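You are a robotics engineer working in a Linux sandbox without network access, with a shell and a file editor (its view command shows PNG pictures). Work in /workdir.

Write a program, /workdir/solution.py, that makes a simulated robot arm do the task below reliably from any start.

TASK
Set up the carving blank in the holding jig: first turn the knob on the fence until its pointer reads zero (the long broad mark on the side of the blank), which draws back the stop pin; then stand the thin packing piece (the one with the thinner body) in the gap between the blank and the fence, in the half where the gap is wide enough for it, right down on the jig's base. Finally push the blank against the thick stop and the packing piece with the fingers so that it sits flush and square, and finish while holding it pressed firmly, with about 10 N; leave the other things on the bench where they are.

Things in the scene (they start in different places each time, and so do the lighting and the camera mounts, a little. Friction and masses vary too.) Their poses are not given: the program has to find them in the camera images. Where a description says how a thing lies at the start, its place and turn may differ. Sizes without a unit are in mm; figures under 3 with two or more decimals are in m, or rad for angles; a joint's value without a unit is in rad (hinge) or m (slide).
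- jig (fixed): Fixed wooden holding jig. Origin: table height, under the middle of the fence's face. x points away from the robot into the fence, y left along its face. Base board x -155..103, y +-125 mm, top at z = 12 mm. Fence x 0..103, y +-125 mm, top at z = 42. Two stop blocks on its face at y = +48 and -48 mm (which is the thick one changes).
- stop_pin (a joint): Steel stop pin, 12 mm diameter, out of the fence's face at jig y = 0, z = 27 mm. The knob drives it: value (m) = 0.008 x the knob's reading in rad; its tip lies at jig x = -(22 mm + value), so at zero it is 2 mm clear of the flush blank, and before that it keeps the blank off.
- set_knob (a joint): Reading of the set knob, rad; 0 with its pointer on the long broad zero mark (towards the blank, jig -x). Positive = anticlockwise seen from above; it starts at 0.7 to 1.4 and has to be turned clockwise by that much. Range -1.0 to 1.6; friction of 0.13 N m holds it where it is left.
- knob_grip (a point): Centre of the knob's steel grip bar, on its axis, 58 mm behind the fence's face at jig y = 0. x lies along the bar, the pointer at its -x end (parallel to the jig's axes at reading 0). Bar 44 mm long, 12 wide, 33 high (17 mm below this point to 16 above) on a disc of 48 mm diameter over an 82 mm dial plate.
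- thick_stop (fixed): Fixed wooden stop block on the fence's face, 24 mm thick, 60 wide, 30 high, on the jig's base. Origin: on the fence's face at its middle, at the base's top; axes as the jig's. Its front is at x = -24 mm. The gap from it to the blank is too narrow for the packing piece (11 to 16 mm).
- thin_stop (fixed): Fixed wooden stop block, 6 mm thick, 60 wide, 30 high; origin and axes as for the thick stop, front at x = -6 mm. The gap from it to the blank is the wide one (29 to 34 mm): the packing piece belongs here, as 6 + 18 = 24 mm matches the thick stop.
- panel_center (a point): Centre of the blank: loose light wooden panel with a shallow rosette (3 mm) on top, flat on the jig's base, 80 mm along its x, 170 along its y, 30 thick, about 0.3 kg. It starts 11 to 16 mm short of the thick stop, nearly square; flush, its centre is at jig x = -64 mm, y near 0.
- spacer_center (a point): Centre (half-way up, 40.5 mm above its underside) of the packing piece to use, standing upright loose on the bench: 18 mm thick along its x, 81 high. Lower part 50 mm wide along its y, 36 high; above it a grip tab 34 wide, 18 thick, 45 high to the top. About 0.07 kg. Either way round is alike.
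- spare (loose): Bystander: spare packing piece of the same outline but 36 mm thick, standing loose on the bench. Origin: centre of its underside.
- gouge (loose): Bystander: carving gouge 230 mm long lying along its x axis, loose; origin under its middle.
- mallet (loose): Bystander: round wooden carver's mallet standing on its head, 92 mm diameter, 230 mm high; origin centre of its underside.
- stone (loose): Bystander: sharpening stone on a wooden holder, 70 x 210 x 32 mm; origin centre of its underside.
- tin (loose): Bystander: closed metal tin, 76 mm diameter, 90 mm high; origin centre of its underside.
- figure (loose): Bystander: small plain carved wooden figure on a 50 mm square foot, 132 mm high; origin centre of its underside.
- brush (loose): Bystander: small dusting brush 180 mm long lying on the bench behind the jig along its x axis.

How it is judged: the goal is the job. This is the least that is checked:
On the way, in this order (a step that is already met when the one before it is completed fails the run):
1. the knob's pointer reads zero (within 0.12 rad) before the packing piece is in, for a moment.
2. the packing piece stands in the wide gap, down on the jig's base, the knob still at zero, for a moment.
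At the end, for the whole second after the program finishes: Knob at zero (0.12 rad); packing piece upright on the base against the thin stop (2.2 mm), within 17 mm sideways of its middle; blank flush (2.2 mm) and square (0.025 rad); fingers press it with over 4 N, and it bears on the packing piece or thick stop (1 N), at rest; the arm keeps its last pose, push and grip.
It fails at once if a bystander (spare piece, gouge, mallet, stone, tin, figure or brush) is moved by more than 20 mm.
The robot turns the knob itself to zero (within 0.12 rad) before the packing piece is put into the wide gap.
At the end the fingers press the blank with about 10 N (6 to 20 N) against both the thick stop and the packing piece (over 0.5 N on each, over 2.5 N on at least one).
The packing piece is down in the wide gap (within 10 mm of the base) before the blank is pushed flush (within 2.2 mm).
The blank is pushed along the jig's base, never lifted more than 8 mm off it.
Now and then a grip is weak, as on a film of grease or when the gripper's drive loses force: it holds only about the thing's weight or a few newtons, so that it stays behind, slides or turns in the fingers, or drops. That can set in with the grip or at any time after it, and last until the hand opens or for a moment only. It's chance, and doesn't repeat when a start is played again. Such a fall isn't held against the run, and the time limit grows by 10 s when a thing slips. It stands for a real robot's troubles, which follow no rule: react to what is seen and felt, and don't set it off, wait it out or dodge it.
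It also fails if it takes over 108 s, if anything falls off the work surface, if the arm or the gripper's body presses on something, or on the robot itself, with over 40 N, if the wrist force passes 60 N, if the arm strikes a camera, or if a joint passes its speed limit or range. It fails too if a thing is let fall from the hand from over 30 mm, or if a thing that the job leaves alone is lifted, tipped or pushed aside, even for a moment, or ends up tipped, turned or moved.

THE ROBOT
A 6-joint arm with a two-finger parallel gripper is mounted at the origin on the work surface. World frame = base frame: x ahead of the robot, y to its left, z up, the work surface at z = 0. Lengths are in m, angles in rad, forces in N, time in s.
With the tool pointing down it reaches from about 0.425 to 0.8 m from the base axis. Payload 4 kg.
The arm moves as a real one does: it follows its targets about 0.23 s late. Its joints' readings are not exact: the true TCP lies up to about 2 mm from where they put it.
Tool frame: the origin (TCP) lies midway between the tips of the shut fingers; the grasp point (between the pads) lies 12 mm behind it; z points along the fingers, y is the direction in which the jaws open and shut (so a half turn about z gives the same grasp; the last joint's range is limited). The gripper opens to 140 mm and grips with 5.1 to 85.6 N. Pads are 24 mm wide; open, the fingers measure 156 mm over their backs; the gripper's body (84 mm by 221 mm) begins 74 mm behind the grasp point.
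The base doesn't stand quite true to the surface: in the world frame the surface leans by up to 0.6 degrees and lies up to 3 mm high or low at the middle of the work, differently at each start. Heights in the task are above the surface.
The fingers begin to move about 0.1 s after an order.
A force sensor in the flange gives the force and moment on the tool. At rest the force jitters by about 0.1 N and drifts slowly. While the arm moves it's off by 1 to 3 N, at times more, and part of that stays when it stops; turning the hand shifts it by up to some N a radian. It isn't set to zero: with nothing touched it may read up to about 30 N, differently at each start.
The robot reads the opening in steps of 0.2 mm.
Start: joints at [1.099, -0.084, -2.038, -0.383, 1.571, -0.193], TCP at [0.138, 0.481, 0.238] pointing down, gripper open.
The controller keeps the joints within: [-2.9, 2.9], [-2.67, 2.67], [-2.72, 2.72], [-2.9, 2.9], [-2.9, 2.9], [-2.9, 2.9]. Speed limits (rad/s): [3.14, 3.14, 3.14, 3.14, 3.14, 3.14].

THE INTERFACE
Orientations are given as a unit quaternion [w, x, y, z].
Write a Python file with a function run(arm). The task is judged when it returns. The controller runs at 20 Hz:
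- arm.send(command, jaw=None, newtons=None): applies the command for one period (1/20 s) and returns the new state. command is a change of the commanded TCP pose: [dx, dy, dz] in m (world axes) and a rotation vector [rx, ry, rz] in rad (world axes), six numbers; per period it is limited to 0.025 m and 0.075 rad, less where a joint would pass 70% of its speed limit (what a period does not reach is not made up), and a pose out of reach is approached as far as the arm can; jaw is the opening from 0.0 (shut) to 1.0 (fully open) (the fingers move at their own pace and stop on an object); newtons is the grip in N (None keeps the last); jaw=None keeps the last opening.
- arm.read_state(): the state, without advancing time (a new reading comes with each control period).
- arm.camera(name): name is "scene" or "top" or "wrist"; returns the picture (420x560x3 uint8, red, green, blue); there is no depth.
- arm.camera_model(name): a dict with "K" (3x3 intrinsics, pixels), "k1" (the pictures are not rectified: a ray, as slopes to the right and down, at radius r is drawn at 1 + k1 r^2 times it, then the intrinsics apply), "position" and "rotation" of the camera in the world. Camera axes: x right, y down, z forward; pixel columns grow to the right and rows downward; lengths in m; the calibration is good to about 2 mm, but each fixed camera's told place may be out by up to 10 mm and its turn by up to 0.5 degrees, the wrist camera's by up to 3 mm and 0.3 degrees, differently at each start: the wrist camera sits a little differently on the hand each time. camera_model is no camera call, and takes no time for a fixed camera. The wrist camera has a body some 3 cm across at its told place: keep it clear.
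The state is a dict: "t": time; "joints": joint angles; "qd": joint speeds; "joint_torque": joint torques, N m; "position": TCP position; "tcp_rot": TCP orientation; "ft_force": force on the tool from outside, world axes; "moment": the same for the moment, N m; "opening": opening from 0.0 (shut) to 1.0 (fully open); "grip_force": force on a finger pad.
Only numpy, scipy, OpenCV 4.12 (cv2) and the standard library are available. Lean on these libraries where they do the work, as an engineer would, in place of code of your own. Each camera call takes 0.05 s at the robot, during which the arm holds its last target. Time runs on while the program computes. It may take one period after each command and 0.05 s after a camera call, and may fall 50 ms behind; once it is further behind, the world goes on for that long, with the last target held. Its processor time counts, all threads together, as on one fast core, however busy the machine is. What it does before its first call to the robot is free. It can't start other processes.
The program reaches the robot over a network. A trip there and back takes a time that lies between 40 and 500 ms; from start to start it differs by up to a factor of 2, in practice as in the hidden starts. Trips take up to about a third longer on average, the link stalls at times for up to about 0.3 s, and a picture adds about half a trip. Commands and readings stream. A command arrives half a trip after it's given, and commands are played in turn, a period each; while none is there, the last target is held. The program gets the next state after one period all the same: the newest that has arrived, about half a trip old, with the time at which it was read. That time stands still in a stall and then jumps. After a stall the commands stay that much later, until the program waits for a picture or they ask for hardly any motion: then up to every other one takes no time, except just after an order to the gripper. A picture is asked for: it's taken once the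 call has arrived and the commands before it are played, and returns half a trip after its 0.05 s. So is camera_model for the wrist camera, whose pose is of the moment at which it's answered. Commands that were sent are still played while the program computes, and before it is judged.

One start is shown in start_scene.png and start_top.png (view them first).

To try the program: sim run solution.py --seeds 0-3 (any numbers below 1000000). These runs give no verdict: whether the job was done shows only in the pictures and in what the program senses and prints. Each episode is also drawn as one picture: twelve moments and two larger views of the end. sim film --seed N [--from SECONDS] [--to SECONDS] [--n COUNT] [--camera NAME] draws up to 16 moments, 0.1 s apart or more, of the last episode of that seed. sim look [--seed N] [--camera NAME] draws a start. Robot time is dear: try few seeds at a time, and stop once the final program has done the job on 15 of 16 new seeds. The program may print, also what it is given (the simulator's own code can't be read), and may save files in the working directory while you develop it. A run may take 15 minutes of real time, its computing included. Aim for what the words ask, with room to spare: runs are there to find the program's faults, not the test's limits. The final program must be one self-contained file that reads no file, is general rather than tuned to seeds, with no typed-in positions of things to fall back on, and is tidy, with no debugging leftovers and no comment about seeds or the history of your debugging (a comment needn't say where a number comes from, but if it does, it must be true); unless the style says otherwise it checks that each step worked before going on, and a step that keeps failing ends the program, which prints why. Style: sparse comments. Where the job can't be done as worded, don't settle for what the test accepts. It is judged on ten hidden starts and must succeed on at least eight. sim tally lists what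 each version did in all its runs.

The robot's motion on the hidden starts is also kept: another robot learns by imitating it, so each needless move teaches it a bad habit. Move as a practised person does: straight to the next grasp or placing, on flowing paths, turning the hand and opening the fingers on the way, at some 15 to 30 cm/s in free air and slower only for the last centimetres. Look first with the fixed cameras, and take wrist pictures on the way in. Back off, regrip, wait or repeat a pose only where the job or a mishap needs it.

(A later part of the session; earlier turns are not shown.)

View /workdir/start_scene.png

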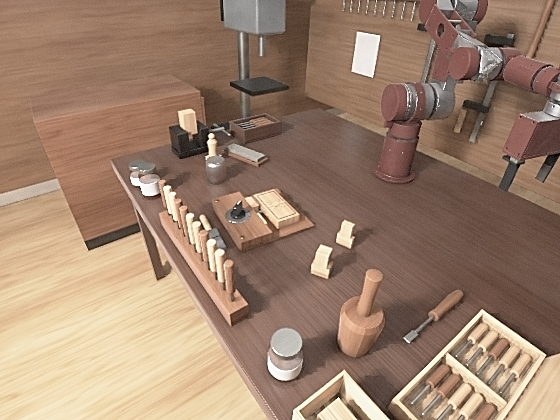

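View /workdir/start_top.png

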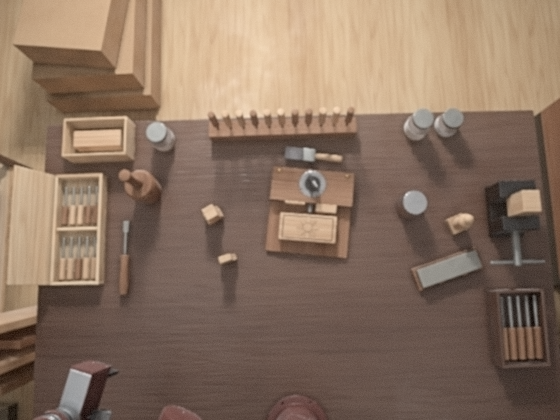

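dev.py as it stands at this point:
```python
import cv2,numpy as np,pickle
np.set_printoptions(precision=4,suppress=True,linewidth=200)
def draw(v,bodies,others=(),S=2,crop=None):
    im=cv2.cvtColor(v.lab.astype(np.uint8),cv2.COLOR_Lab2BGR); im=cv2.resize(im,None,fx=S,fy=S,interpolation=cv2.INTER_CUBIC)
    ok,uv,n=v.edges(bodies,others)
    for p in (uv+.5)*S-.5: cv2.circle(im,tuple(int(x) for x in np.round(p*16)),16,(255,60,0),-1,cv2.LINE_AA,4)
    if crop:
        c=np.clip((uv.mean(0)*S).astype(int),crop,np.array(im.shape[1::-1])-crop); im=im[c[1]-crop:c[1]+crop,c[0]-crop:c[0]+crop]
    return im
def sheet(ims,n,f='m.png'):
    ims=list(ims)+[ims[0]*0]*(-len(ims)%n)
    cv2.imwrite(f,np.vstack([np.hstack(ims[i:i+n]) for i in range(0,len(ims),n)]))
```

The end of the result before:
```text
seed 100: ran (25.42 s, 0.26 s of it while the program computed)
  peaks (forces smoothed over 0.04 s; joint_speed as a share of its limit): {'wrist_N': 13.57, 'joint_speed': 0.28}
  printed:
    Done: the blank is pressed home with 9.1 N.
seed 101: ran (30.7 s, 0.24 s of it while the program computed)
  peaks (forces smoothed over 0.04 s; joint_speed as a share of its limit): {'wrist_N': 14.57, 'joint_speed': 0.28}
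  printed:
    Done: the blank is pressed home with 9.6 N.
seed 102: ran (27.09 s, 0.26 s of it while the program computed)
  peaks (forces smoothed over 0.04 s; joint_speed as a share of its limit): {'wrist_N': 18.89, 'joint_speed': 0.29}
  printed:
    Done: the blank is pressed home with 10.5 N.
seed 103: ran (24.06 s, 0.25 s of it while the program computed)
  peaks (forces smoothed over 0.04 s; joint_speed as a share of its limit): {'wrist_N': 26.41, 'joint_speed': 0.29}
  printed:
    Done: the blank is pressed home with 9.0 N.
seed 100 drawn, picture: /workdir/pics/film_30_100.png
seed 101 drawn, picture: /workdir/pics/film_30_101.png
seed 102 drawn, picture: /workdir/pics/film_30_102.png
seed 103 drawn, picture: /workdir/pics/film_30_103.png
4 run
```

```bash
cd /workdir; sim run solution.py --seeds 104-107 | grep -v drawn; cat > ends.py <<'E'
import sys,glob,cv2,numpy as np,os
from dev import sheet
o=[]
for s in range(int(sys.argv[1]),int(sys.argv[2])+1):
    im=cv2.imread(max(glob.glob(f'pics/film_*_{s}.png'),key=os.path.getmtime))
    o.append(cv2.putText(np.hstack([im[675:1025,60:560],im[775:1000,680:1130][:,:].repeat(1,0) if 0 else cv2.resize(im[780:1010,690:1090],(450,350))]),str(s),(5,340),0,.8,(0,255,0),2))
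sheet(o,2)
E
python3 ends.py 100 107
```

View /workdir/m.png

```text
seed 104: ran (28.28 s, 0.22 s of it while the program computed)
  peaks (forces smoothed over 0.04 s; joint_speed as a share of its limit): {'wrist_N': 12.25, 'joint_speed': 0.28}
  printed:
    Done: the blank is pressed home with 9.1 N.
seed 105: ran (26.02 s, 0.27 s of it while the program computed)
  peaks (forces smoothed over 0.04 s; joint_speed as a share of its limit): {'wrist_N': 11.3, 'joint_speed': 0.29}
  printed:
    Done: the blank is pressed home with 10.4 N.
seed 106: ran (26.27 s, 0.25 s of it while the program computed)
  peaks (forces smoothed over 0.04 s; joint_speed as a share of its limit): {'wrist_N': 22.38, 'joint_speed': 0.27}
  printed:
    Done: the blank is pressed home with 9.8 N.
seed 107: ran (25.05 s, 0.26 s of it while the program computed)
  peaks (forces smoothed over 0.04 s; joint_speed as a share of its limit): {'wrist_N': 19.34, 'joint_speed': 0.29}
  printed:
    Done: the blank is pressed home with 9.2 N.
4 run
```

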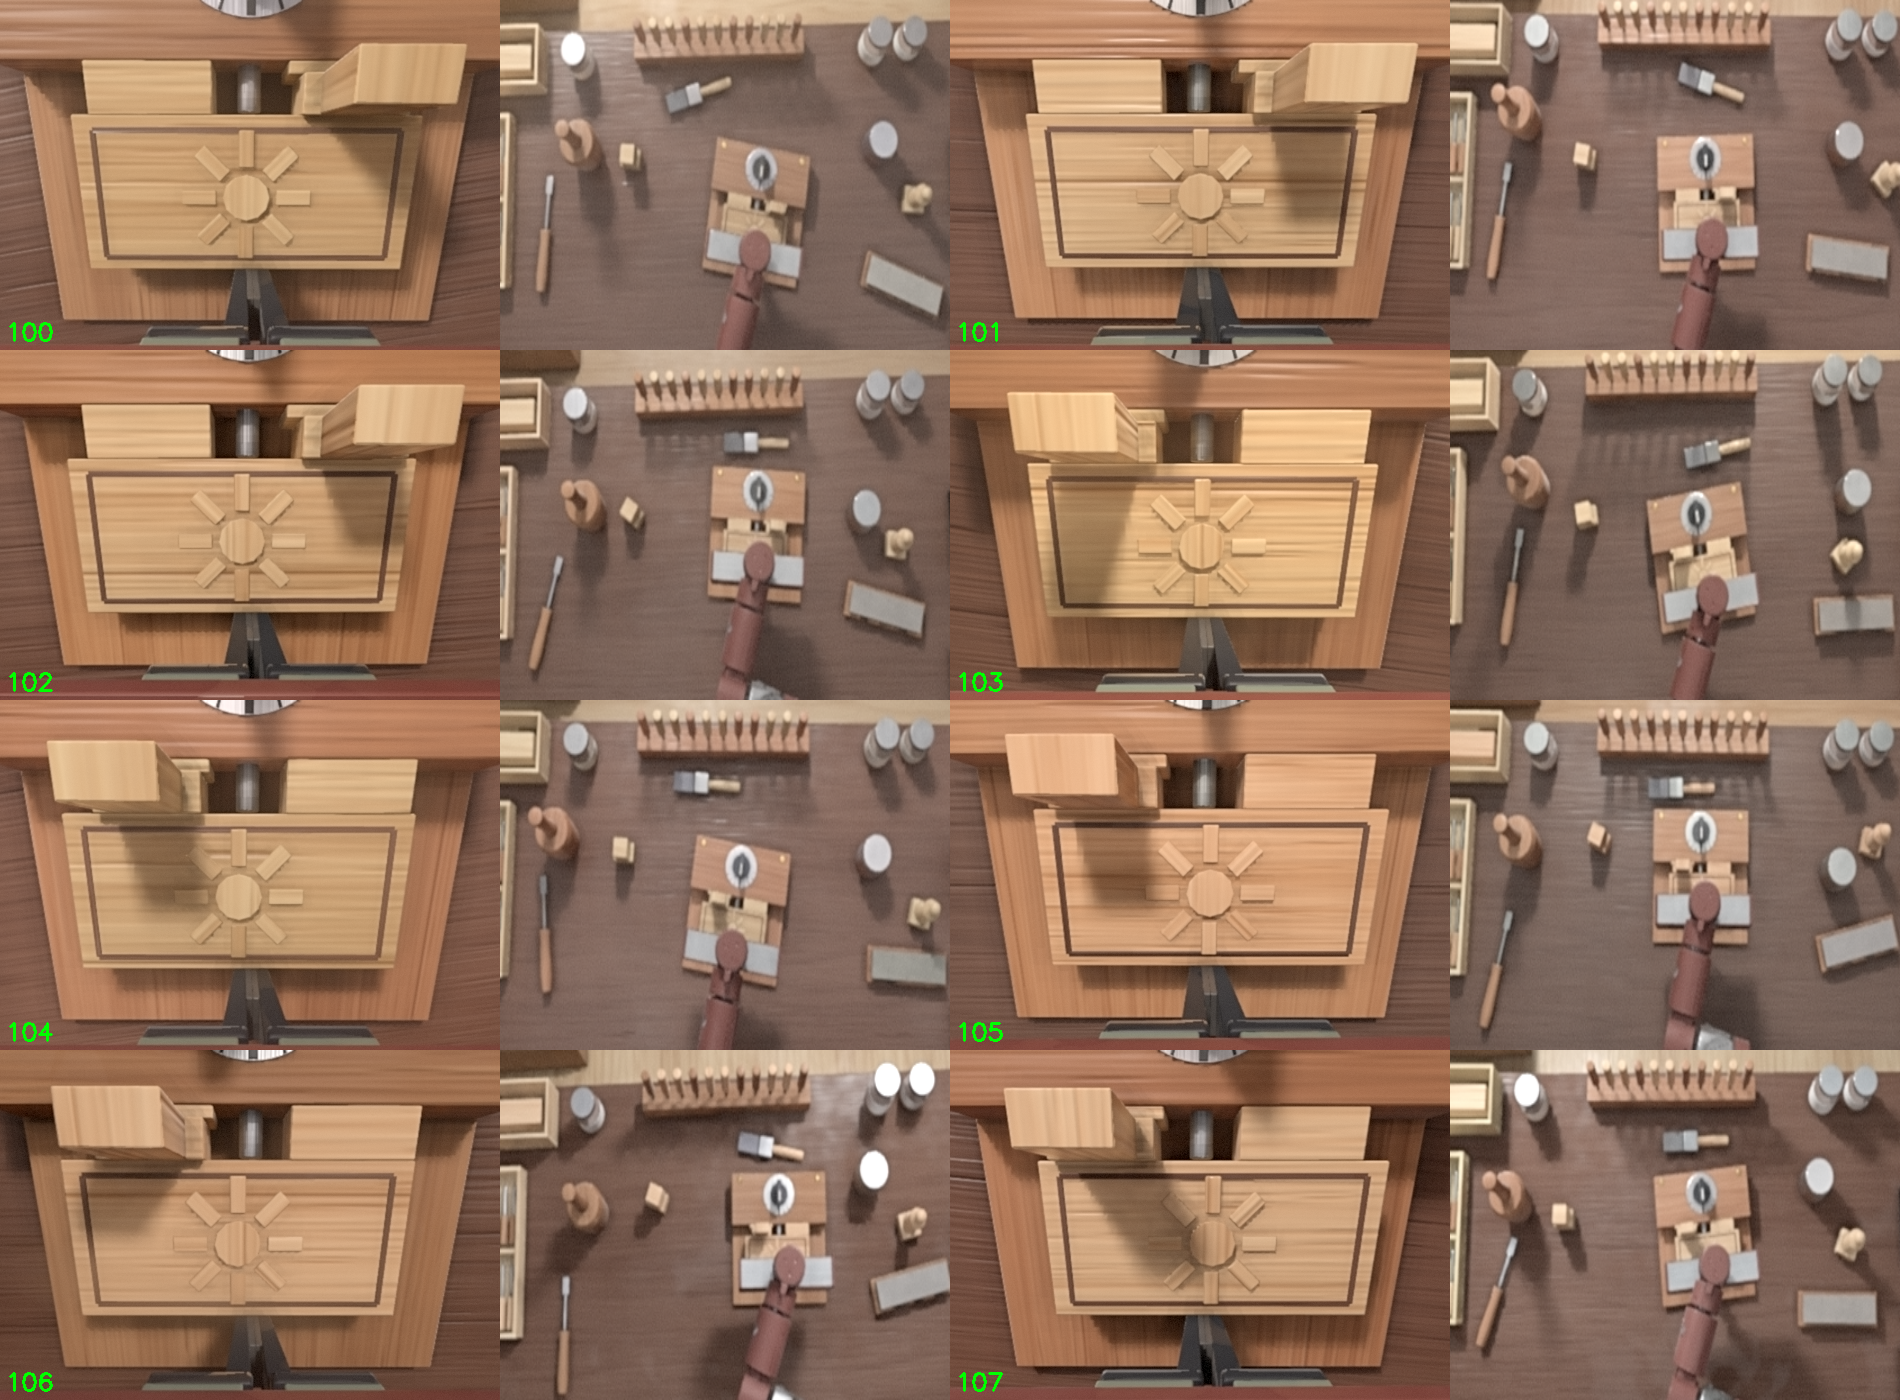

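```bash
cd /workdir; sim run solution.py --seeds 108-111 | grep -v drawn; sim run solution.py --seeds 112-115 | grep -v drawn; python3 ends.py 108 115
```

View /workdir/m.png

```text
seed 108: ran (26.16 s, 0.24 s of it while the program computed)
  peaks (forces smoothed over 0.04 s; joint_speed as a share of its limit): {'wrist_N': 19.24, 'joint_speed': 0.27}
  printed:
    Done: the blank is pressed home with 9.9 N.
seed 109: ran (26.59 s, 0.25 s of it while the program computed)
  peaks (forces smoothed over 0.04 s; joint_speed as a share of its limit): {'wrist_N': 18.28, 'joint_speed': 0.28}
  printed:
    Done: the blank is pressed home with 9.0 N.
seed 110: ran (26.26 s, 0.28 s of it while the program computed)
  peaks (forces smoothed over 0.04 s; joint_speed as a share of its limit): {'wrist_N': 12.71, 'joint_speed': 0.28}
  printed:
    Done: the blank is pressed home with 8.9 N.
seed 111: ran (27.47 s, 0.28 s of it while the program computed)
  peaks (forces smoothed over 0.04 s; joint_speed as a share of its limit): {'wrist_N': 11.28, 'joint_speed': 0.29}
  printed:
    Done: the blank is pressed home with 9.7 N.
4 run
seed 112: ran (29.22 s, 0.27 s of it while the program computed)
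  peaks (forces smoothed over 0.04 s; joint_speed as a share of its limit): {'wrist_N': 17.08, 'joint_speed': 0.28}
  printed:
    Done: the blank is pressed home with 11.3 N.
seed 113: ran (35.08 s, 2.64 s of it while the program computed)
  peaks (forces smoothed over 0.04 s; joint_speed as a share of its limit): {'wrist_N': 27.85, 'joint_speed': 0.29}
  printed:
    The packing piece is not where it should be: looking for it.
    Done: the blank is pressed home with 10.0 N.
seed 114: ran (26.78 s, 0.28 s of it while the program computed)
  peaks (forces smoothed over 0.04 s; joint_speed as a share of its limit): {'wrist_N': 15.09, 'joint_speed': 0.29}
  printed:
    Done: the blank is pressed home with 9.9 N.
seed 115: ran (27.14 s, 0.26 s of it while the program computed)
  peaks (forces smoothed over 0.04 s; joint_speed as a share of its limit): {'wrist_N': 14.29, 'joint_speed': 0.28}
  printed:
    Done: the blank is pressed home with 10.3 N.
4 run
```

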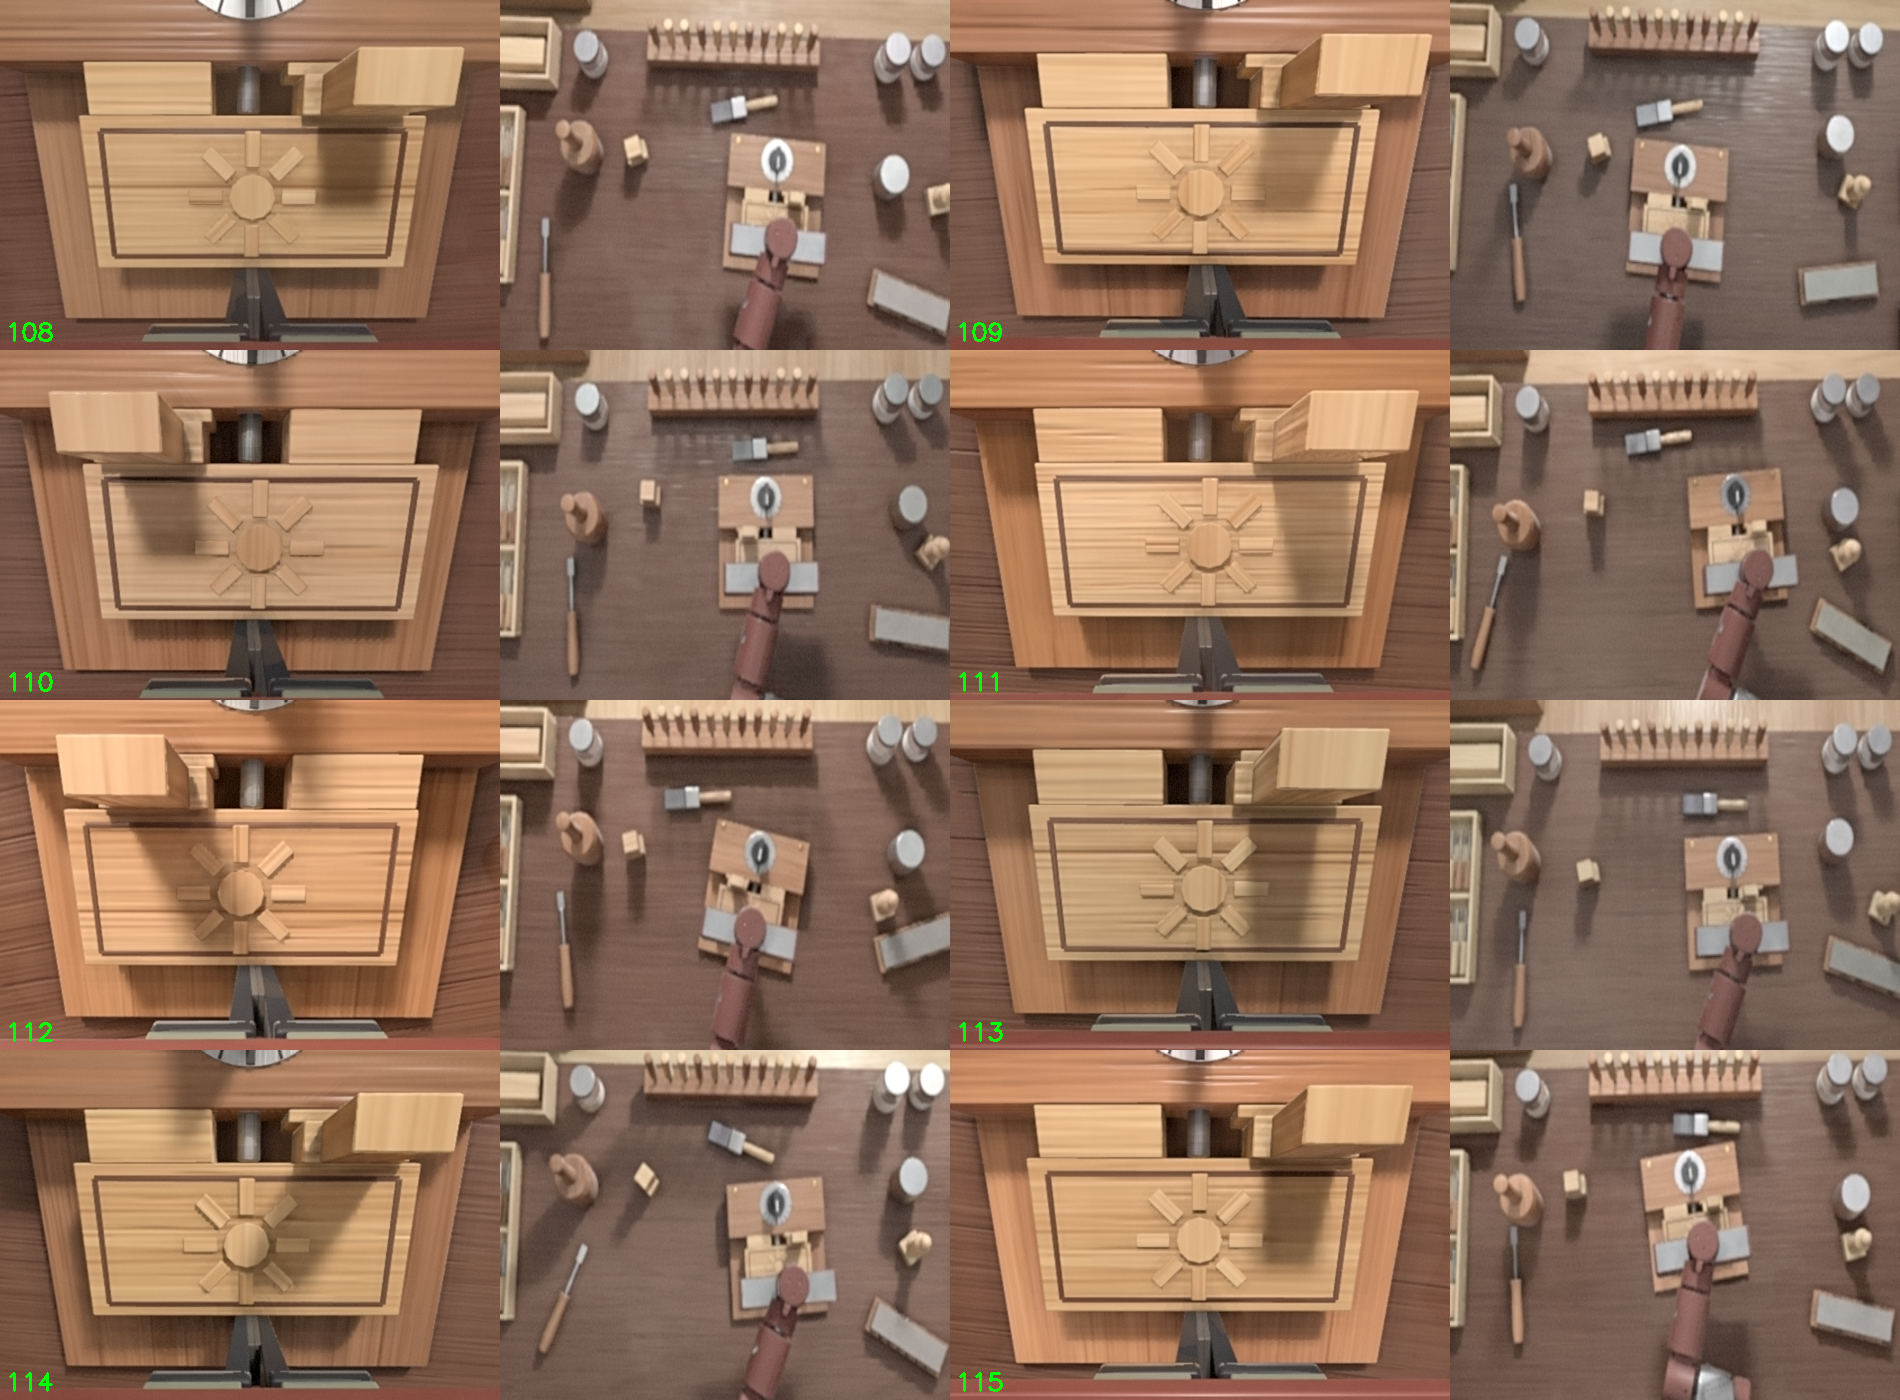

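```bash
cd /workdir; p=$(sim film --seed 113 --from 14.5 --to 22 --n 16 --camera wrist | awk '{print $NF}' | tail -1); cp $p m.png; sim tally | tail -25; grep -n -i -E "note\(|seed|open\(|pickle" solution.py
```

View /workdir/m.png

```text
versions 1-6: 11 runs
version 7, devdrop.py: 1 runs, on seeds 8; peak wrist force 61 N, highest fall 58 mm, largest shift of a thing to be left alone 0 mm
version 8, devdrop.py: 1 runs, on seeds 9; peak wrist force 62 N, highest fall 41 mm, largest shift of a thing to be left alone 0 mm
version 9, devsol.py: 4 runs, on seeds 10-13; peak wrist force 26 N, highest fall 0 mm, largest shift of a thing to be left alone 0 mm
version 10, devdrop.py: 1 runs, on seeds 14; peak wrist force 16 N, highest fall 52 mm, largest shift of a thing to be left alone 0 mm
version 11, devdrop.py: 2 runs, on seeds 15,17; peak wrist force 15 N, highest fall 65 mm, largest shift of a thing to be left alone 1 mm
version 12, devdrop.py: 1 runs, on seeds 14; peak wrist force 61 N, highest fall 56 mm, largest shift of a thing to be left alone 0 mm
version 13, devdrop.py: 1 runs, on seeds 18; peak wrist force 18 N, highest fall 58 mm, largest shift of a thing to be left alone 0 mm
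version 14, devdrop.py: 1 runs, on seeds 19; peak wrist force 19 N, highest fall 69 mm, largest shift of a thing to be left alone 0 mm
version 15, devdrop.py: 1 runs, on seeds 20; peak wrist force 16 N, highest fall 1 mm, largest shift of a thing to be left alone 0 mm
version 16, devdrop.py: 1 runs, on seeds 21; peak wrist force 22 N, highest fall 2 mm, largest shift of a thing to be left alone 0 mm
version 17, devdrop.py: 1 runs, on seeds 14; peak wrist force 16 N, highest fall 55 mm, largest shift of a thing to be left alone 0 mm
version 18, solution.py as it stands: 16 runs, on seeds 100-115; peak wrist force 28 N, highest fall 0 mm, largest shift of a thing to be left alone 0 mm
```

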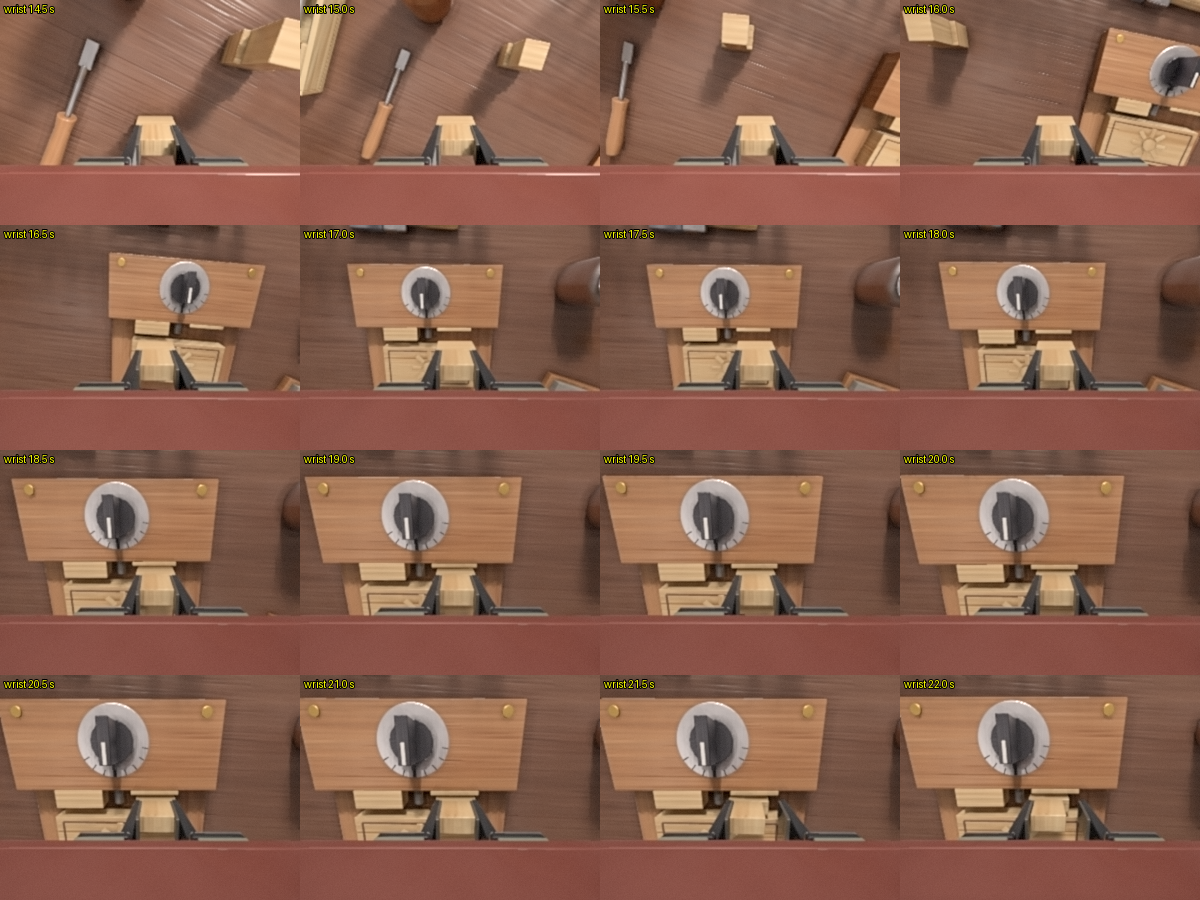

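```bash
cd /workdir && python3 -c "import ast;ast.parse(open('solution.py').read());print('parses')"; wc -l solution.py; grep -nE 'note\(|seed|open\(|pickle' solution.py; sim tally | tail -40
```

```text
parses
1135 solution.py
versions 1-6: 11 runs
version 7, devdrop.py: 1 runs, on seeds 8; peak wrist force 61 N, highest fall 58 mm, largest shift of a thing to be left alone 0 mm
version 8, devdrop.py: 1 runs, on seeds 9; peak wrist force 62 N, highest fall 41 mm, largest shift of a thing to be left alone 0 mm
version 9, devsol.py: 4 runs, on seeds 10-13; peak wrist force 26 N, highest fall 0 mm, largest shift of a thing to be left alone 0 mm
version 10, devdrop.py: 1 runs, on seeds 14; peak wrist force 16 N, highest fall 52 mm, largest shift of a thing to be left alone 0 mm
version 11, devdrop.py: 2 runs, on seeds 15,17; peak wrist force 15 N, highest fall 65 mm, largest shift of a thing to be left alone 1 mm
version 12, devdrop.py: 1 runs, on seeds 14; peak wrist force 61 N, highest fall 56 mm, largest shift of a thing to be left alone 0 mm
version 13, devdrop.py: 1 runs, on seeds 18; peak wrist force 18 N, highest fall 58 mm, largest shift of a thing to be left alone 0 mm
version 14, devdrop.py: 1 runs, on seeds 19; peak wrist force 19 N, highest fall 69 mm, largest shift of a thing to be left alone 0 mm
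version 15, devdrop.py: 1 runs, on seeds 20; peak wrist force 16 N, highest fall 1 mm, largest shift of a thing to be left alone 0 mm
version 16, devdrop.py: 1 runs, on seeds 21; peak wrist force 22 N, highest fall 2 mm, largest shift of a thing to be left alone 0 mm
version 17, devdrop.py: 1 runs, on seeds 14; peak wrist force 16 N, highest fall 55 mm, largest shift of a thing to be left alone 0 mm
version 18, solution.py as it stands: 16 runs, on seeds 100-115; peak wrist force 28 N, highest fall 0 mm, largest shift of a thing to be left alone 0 mm
```

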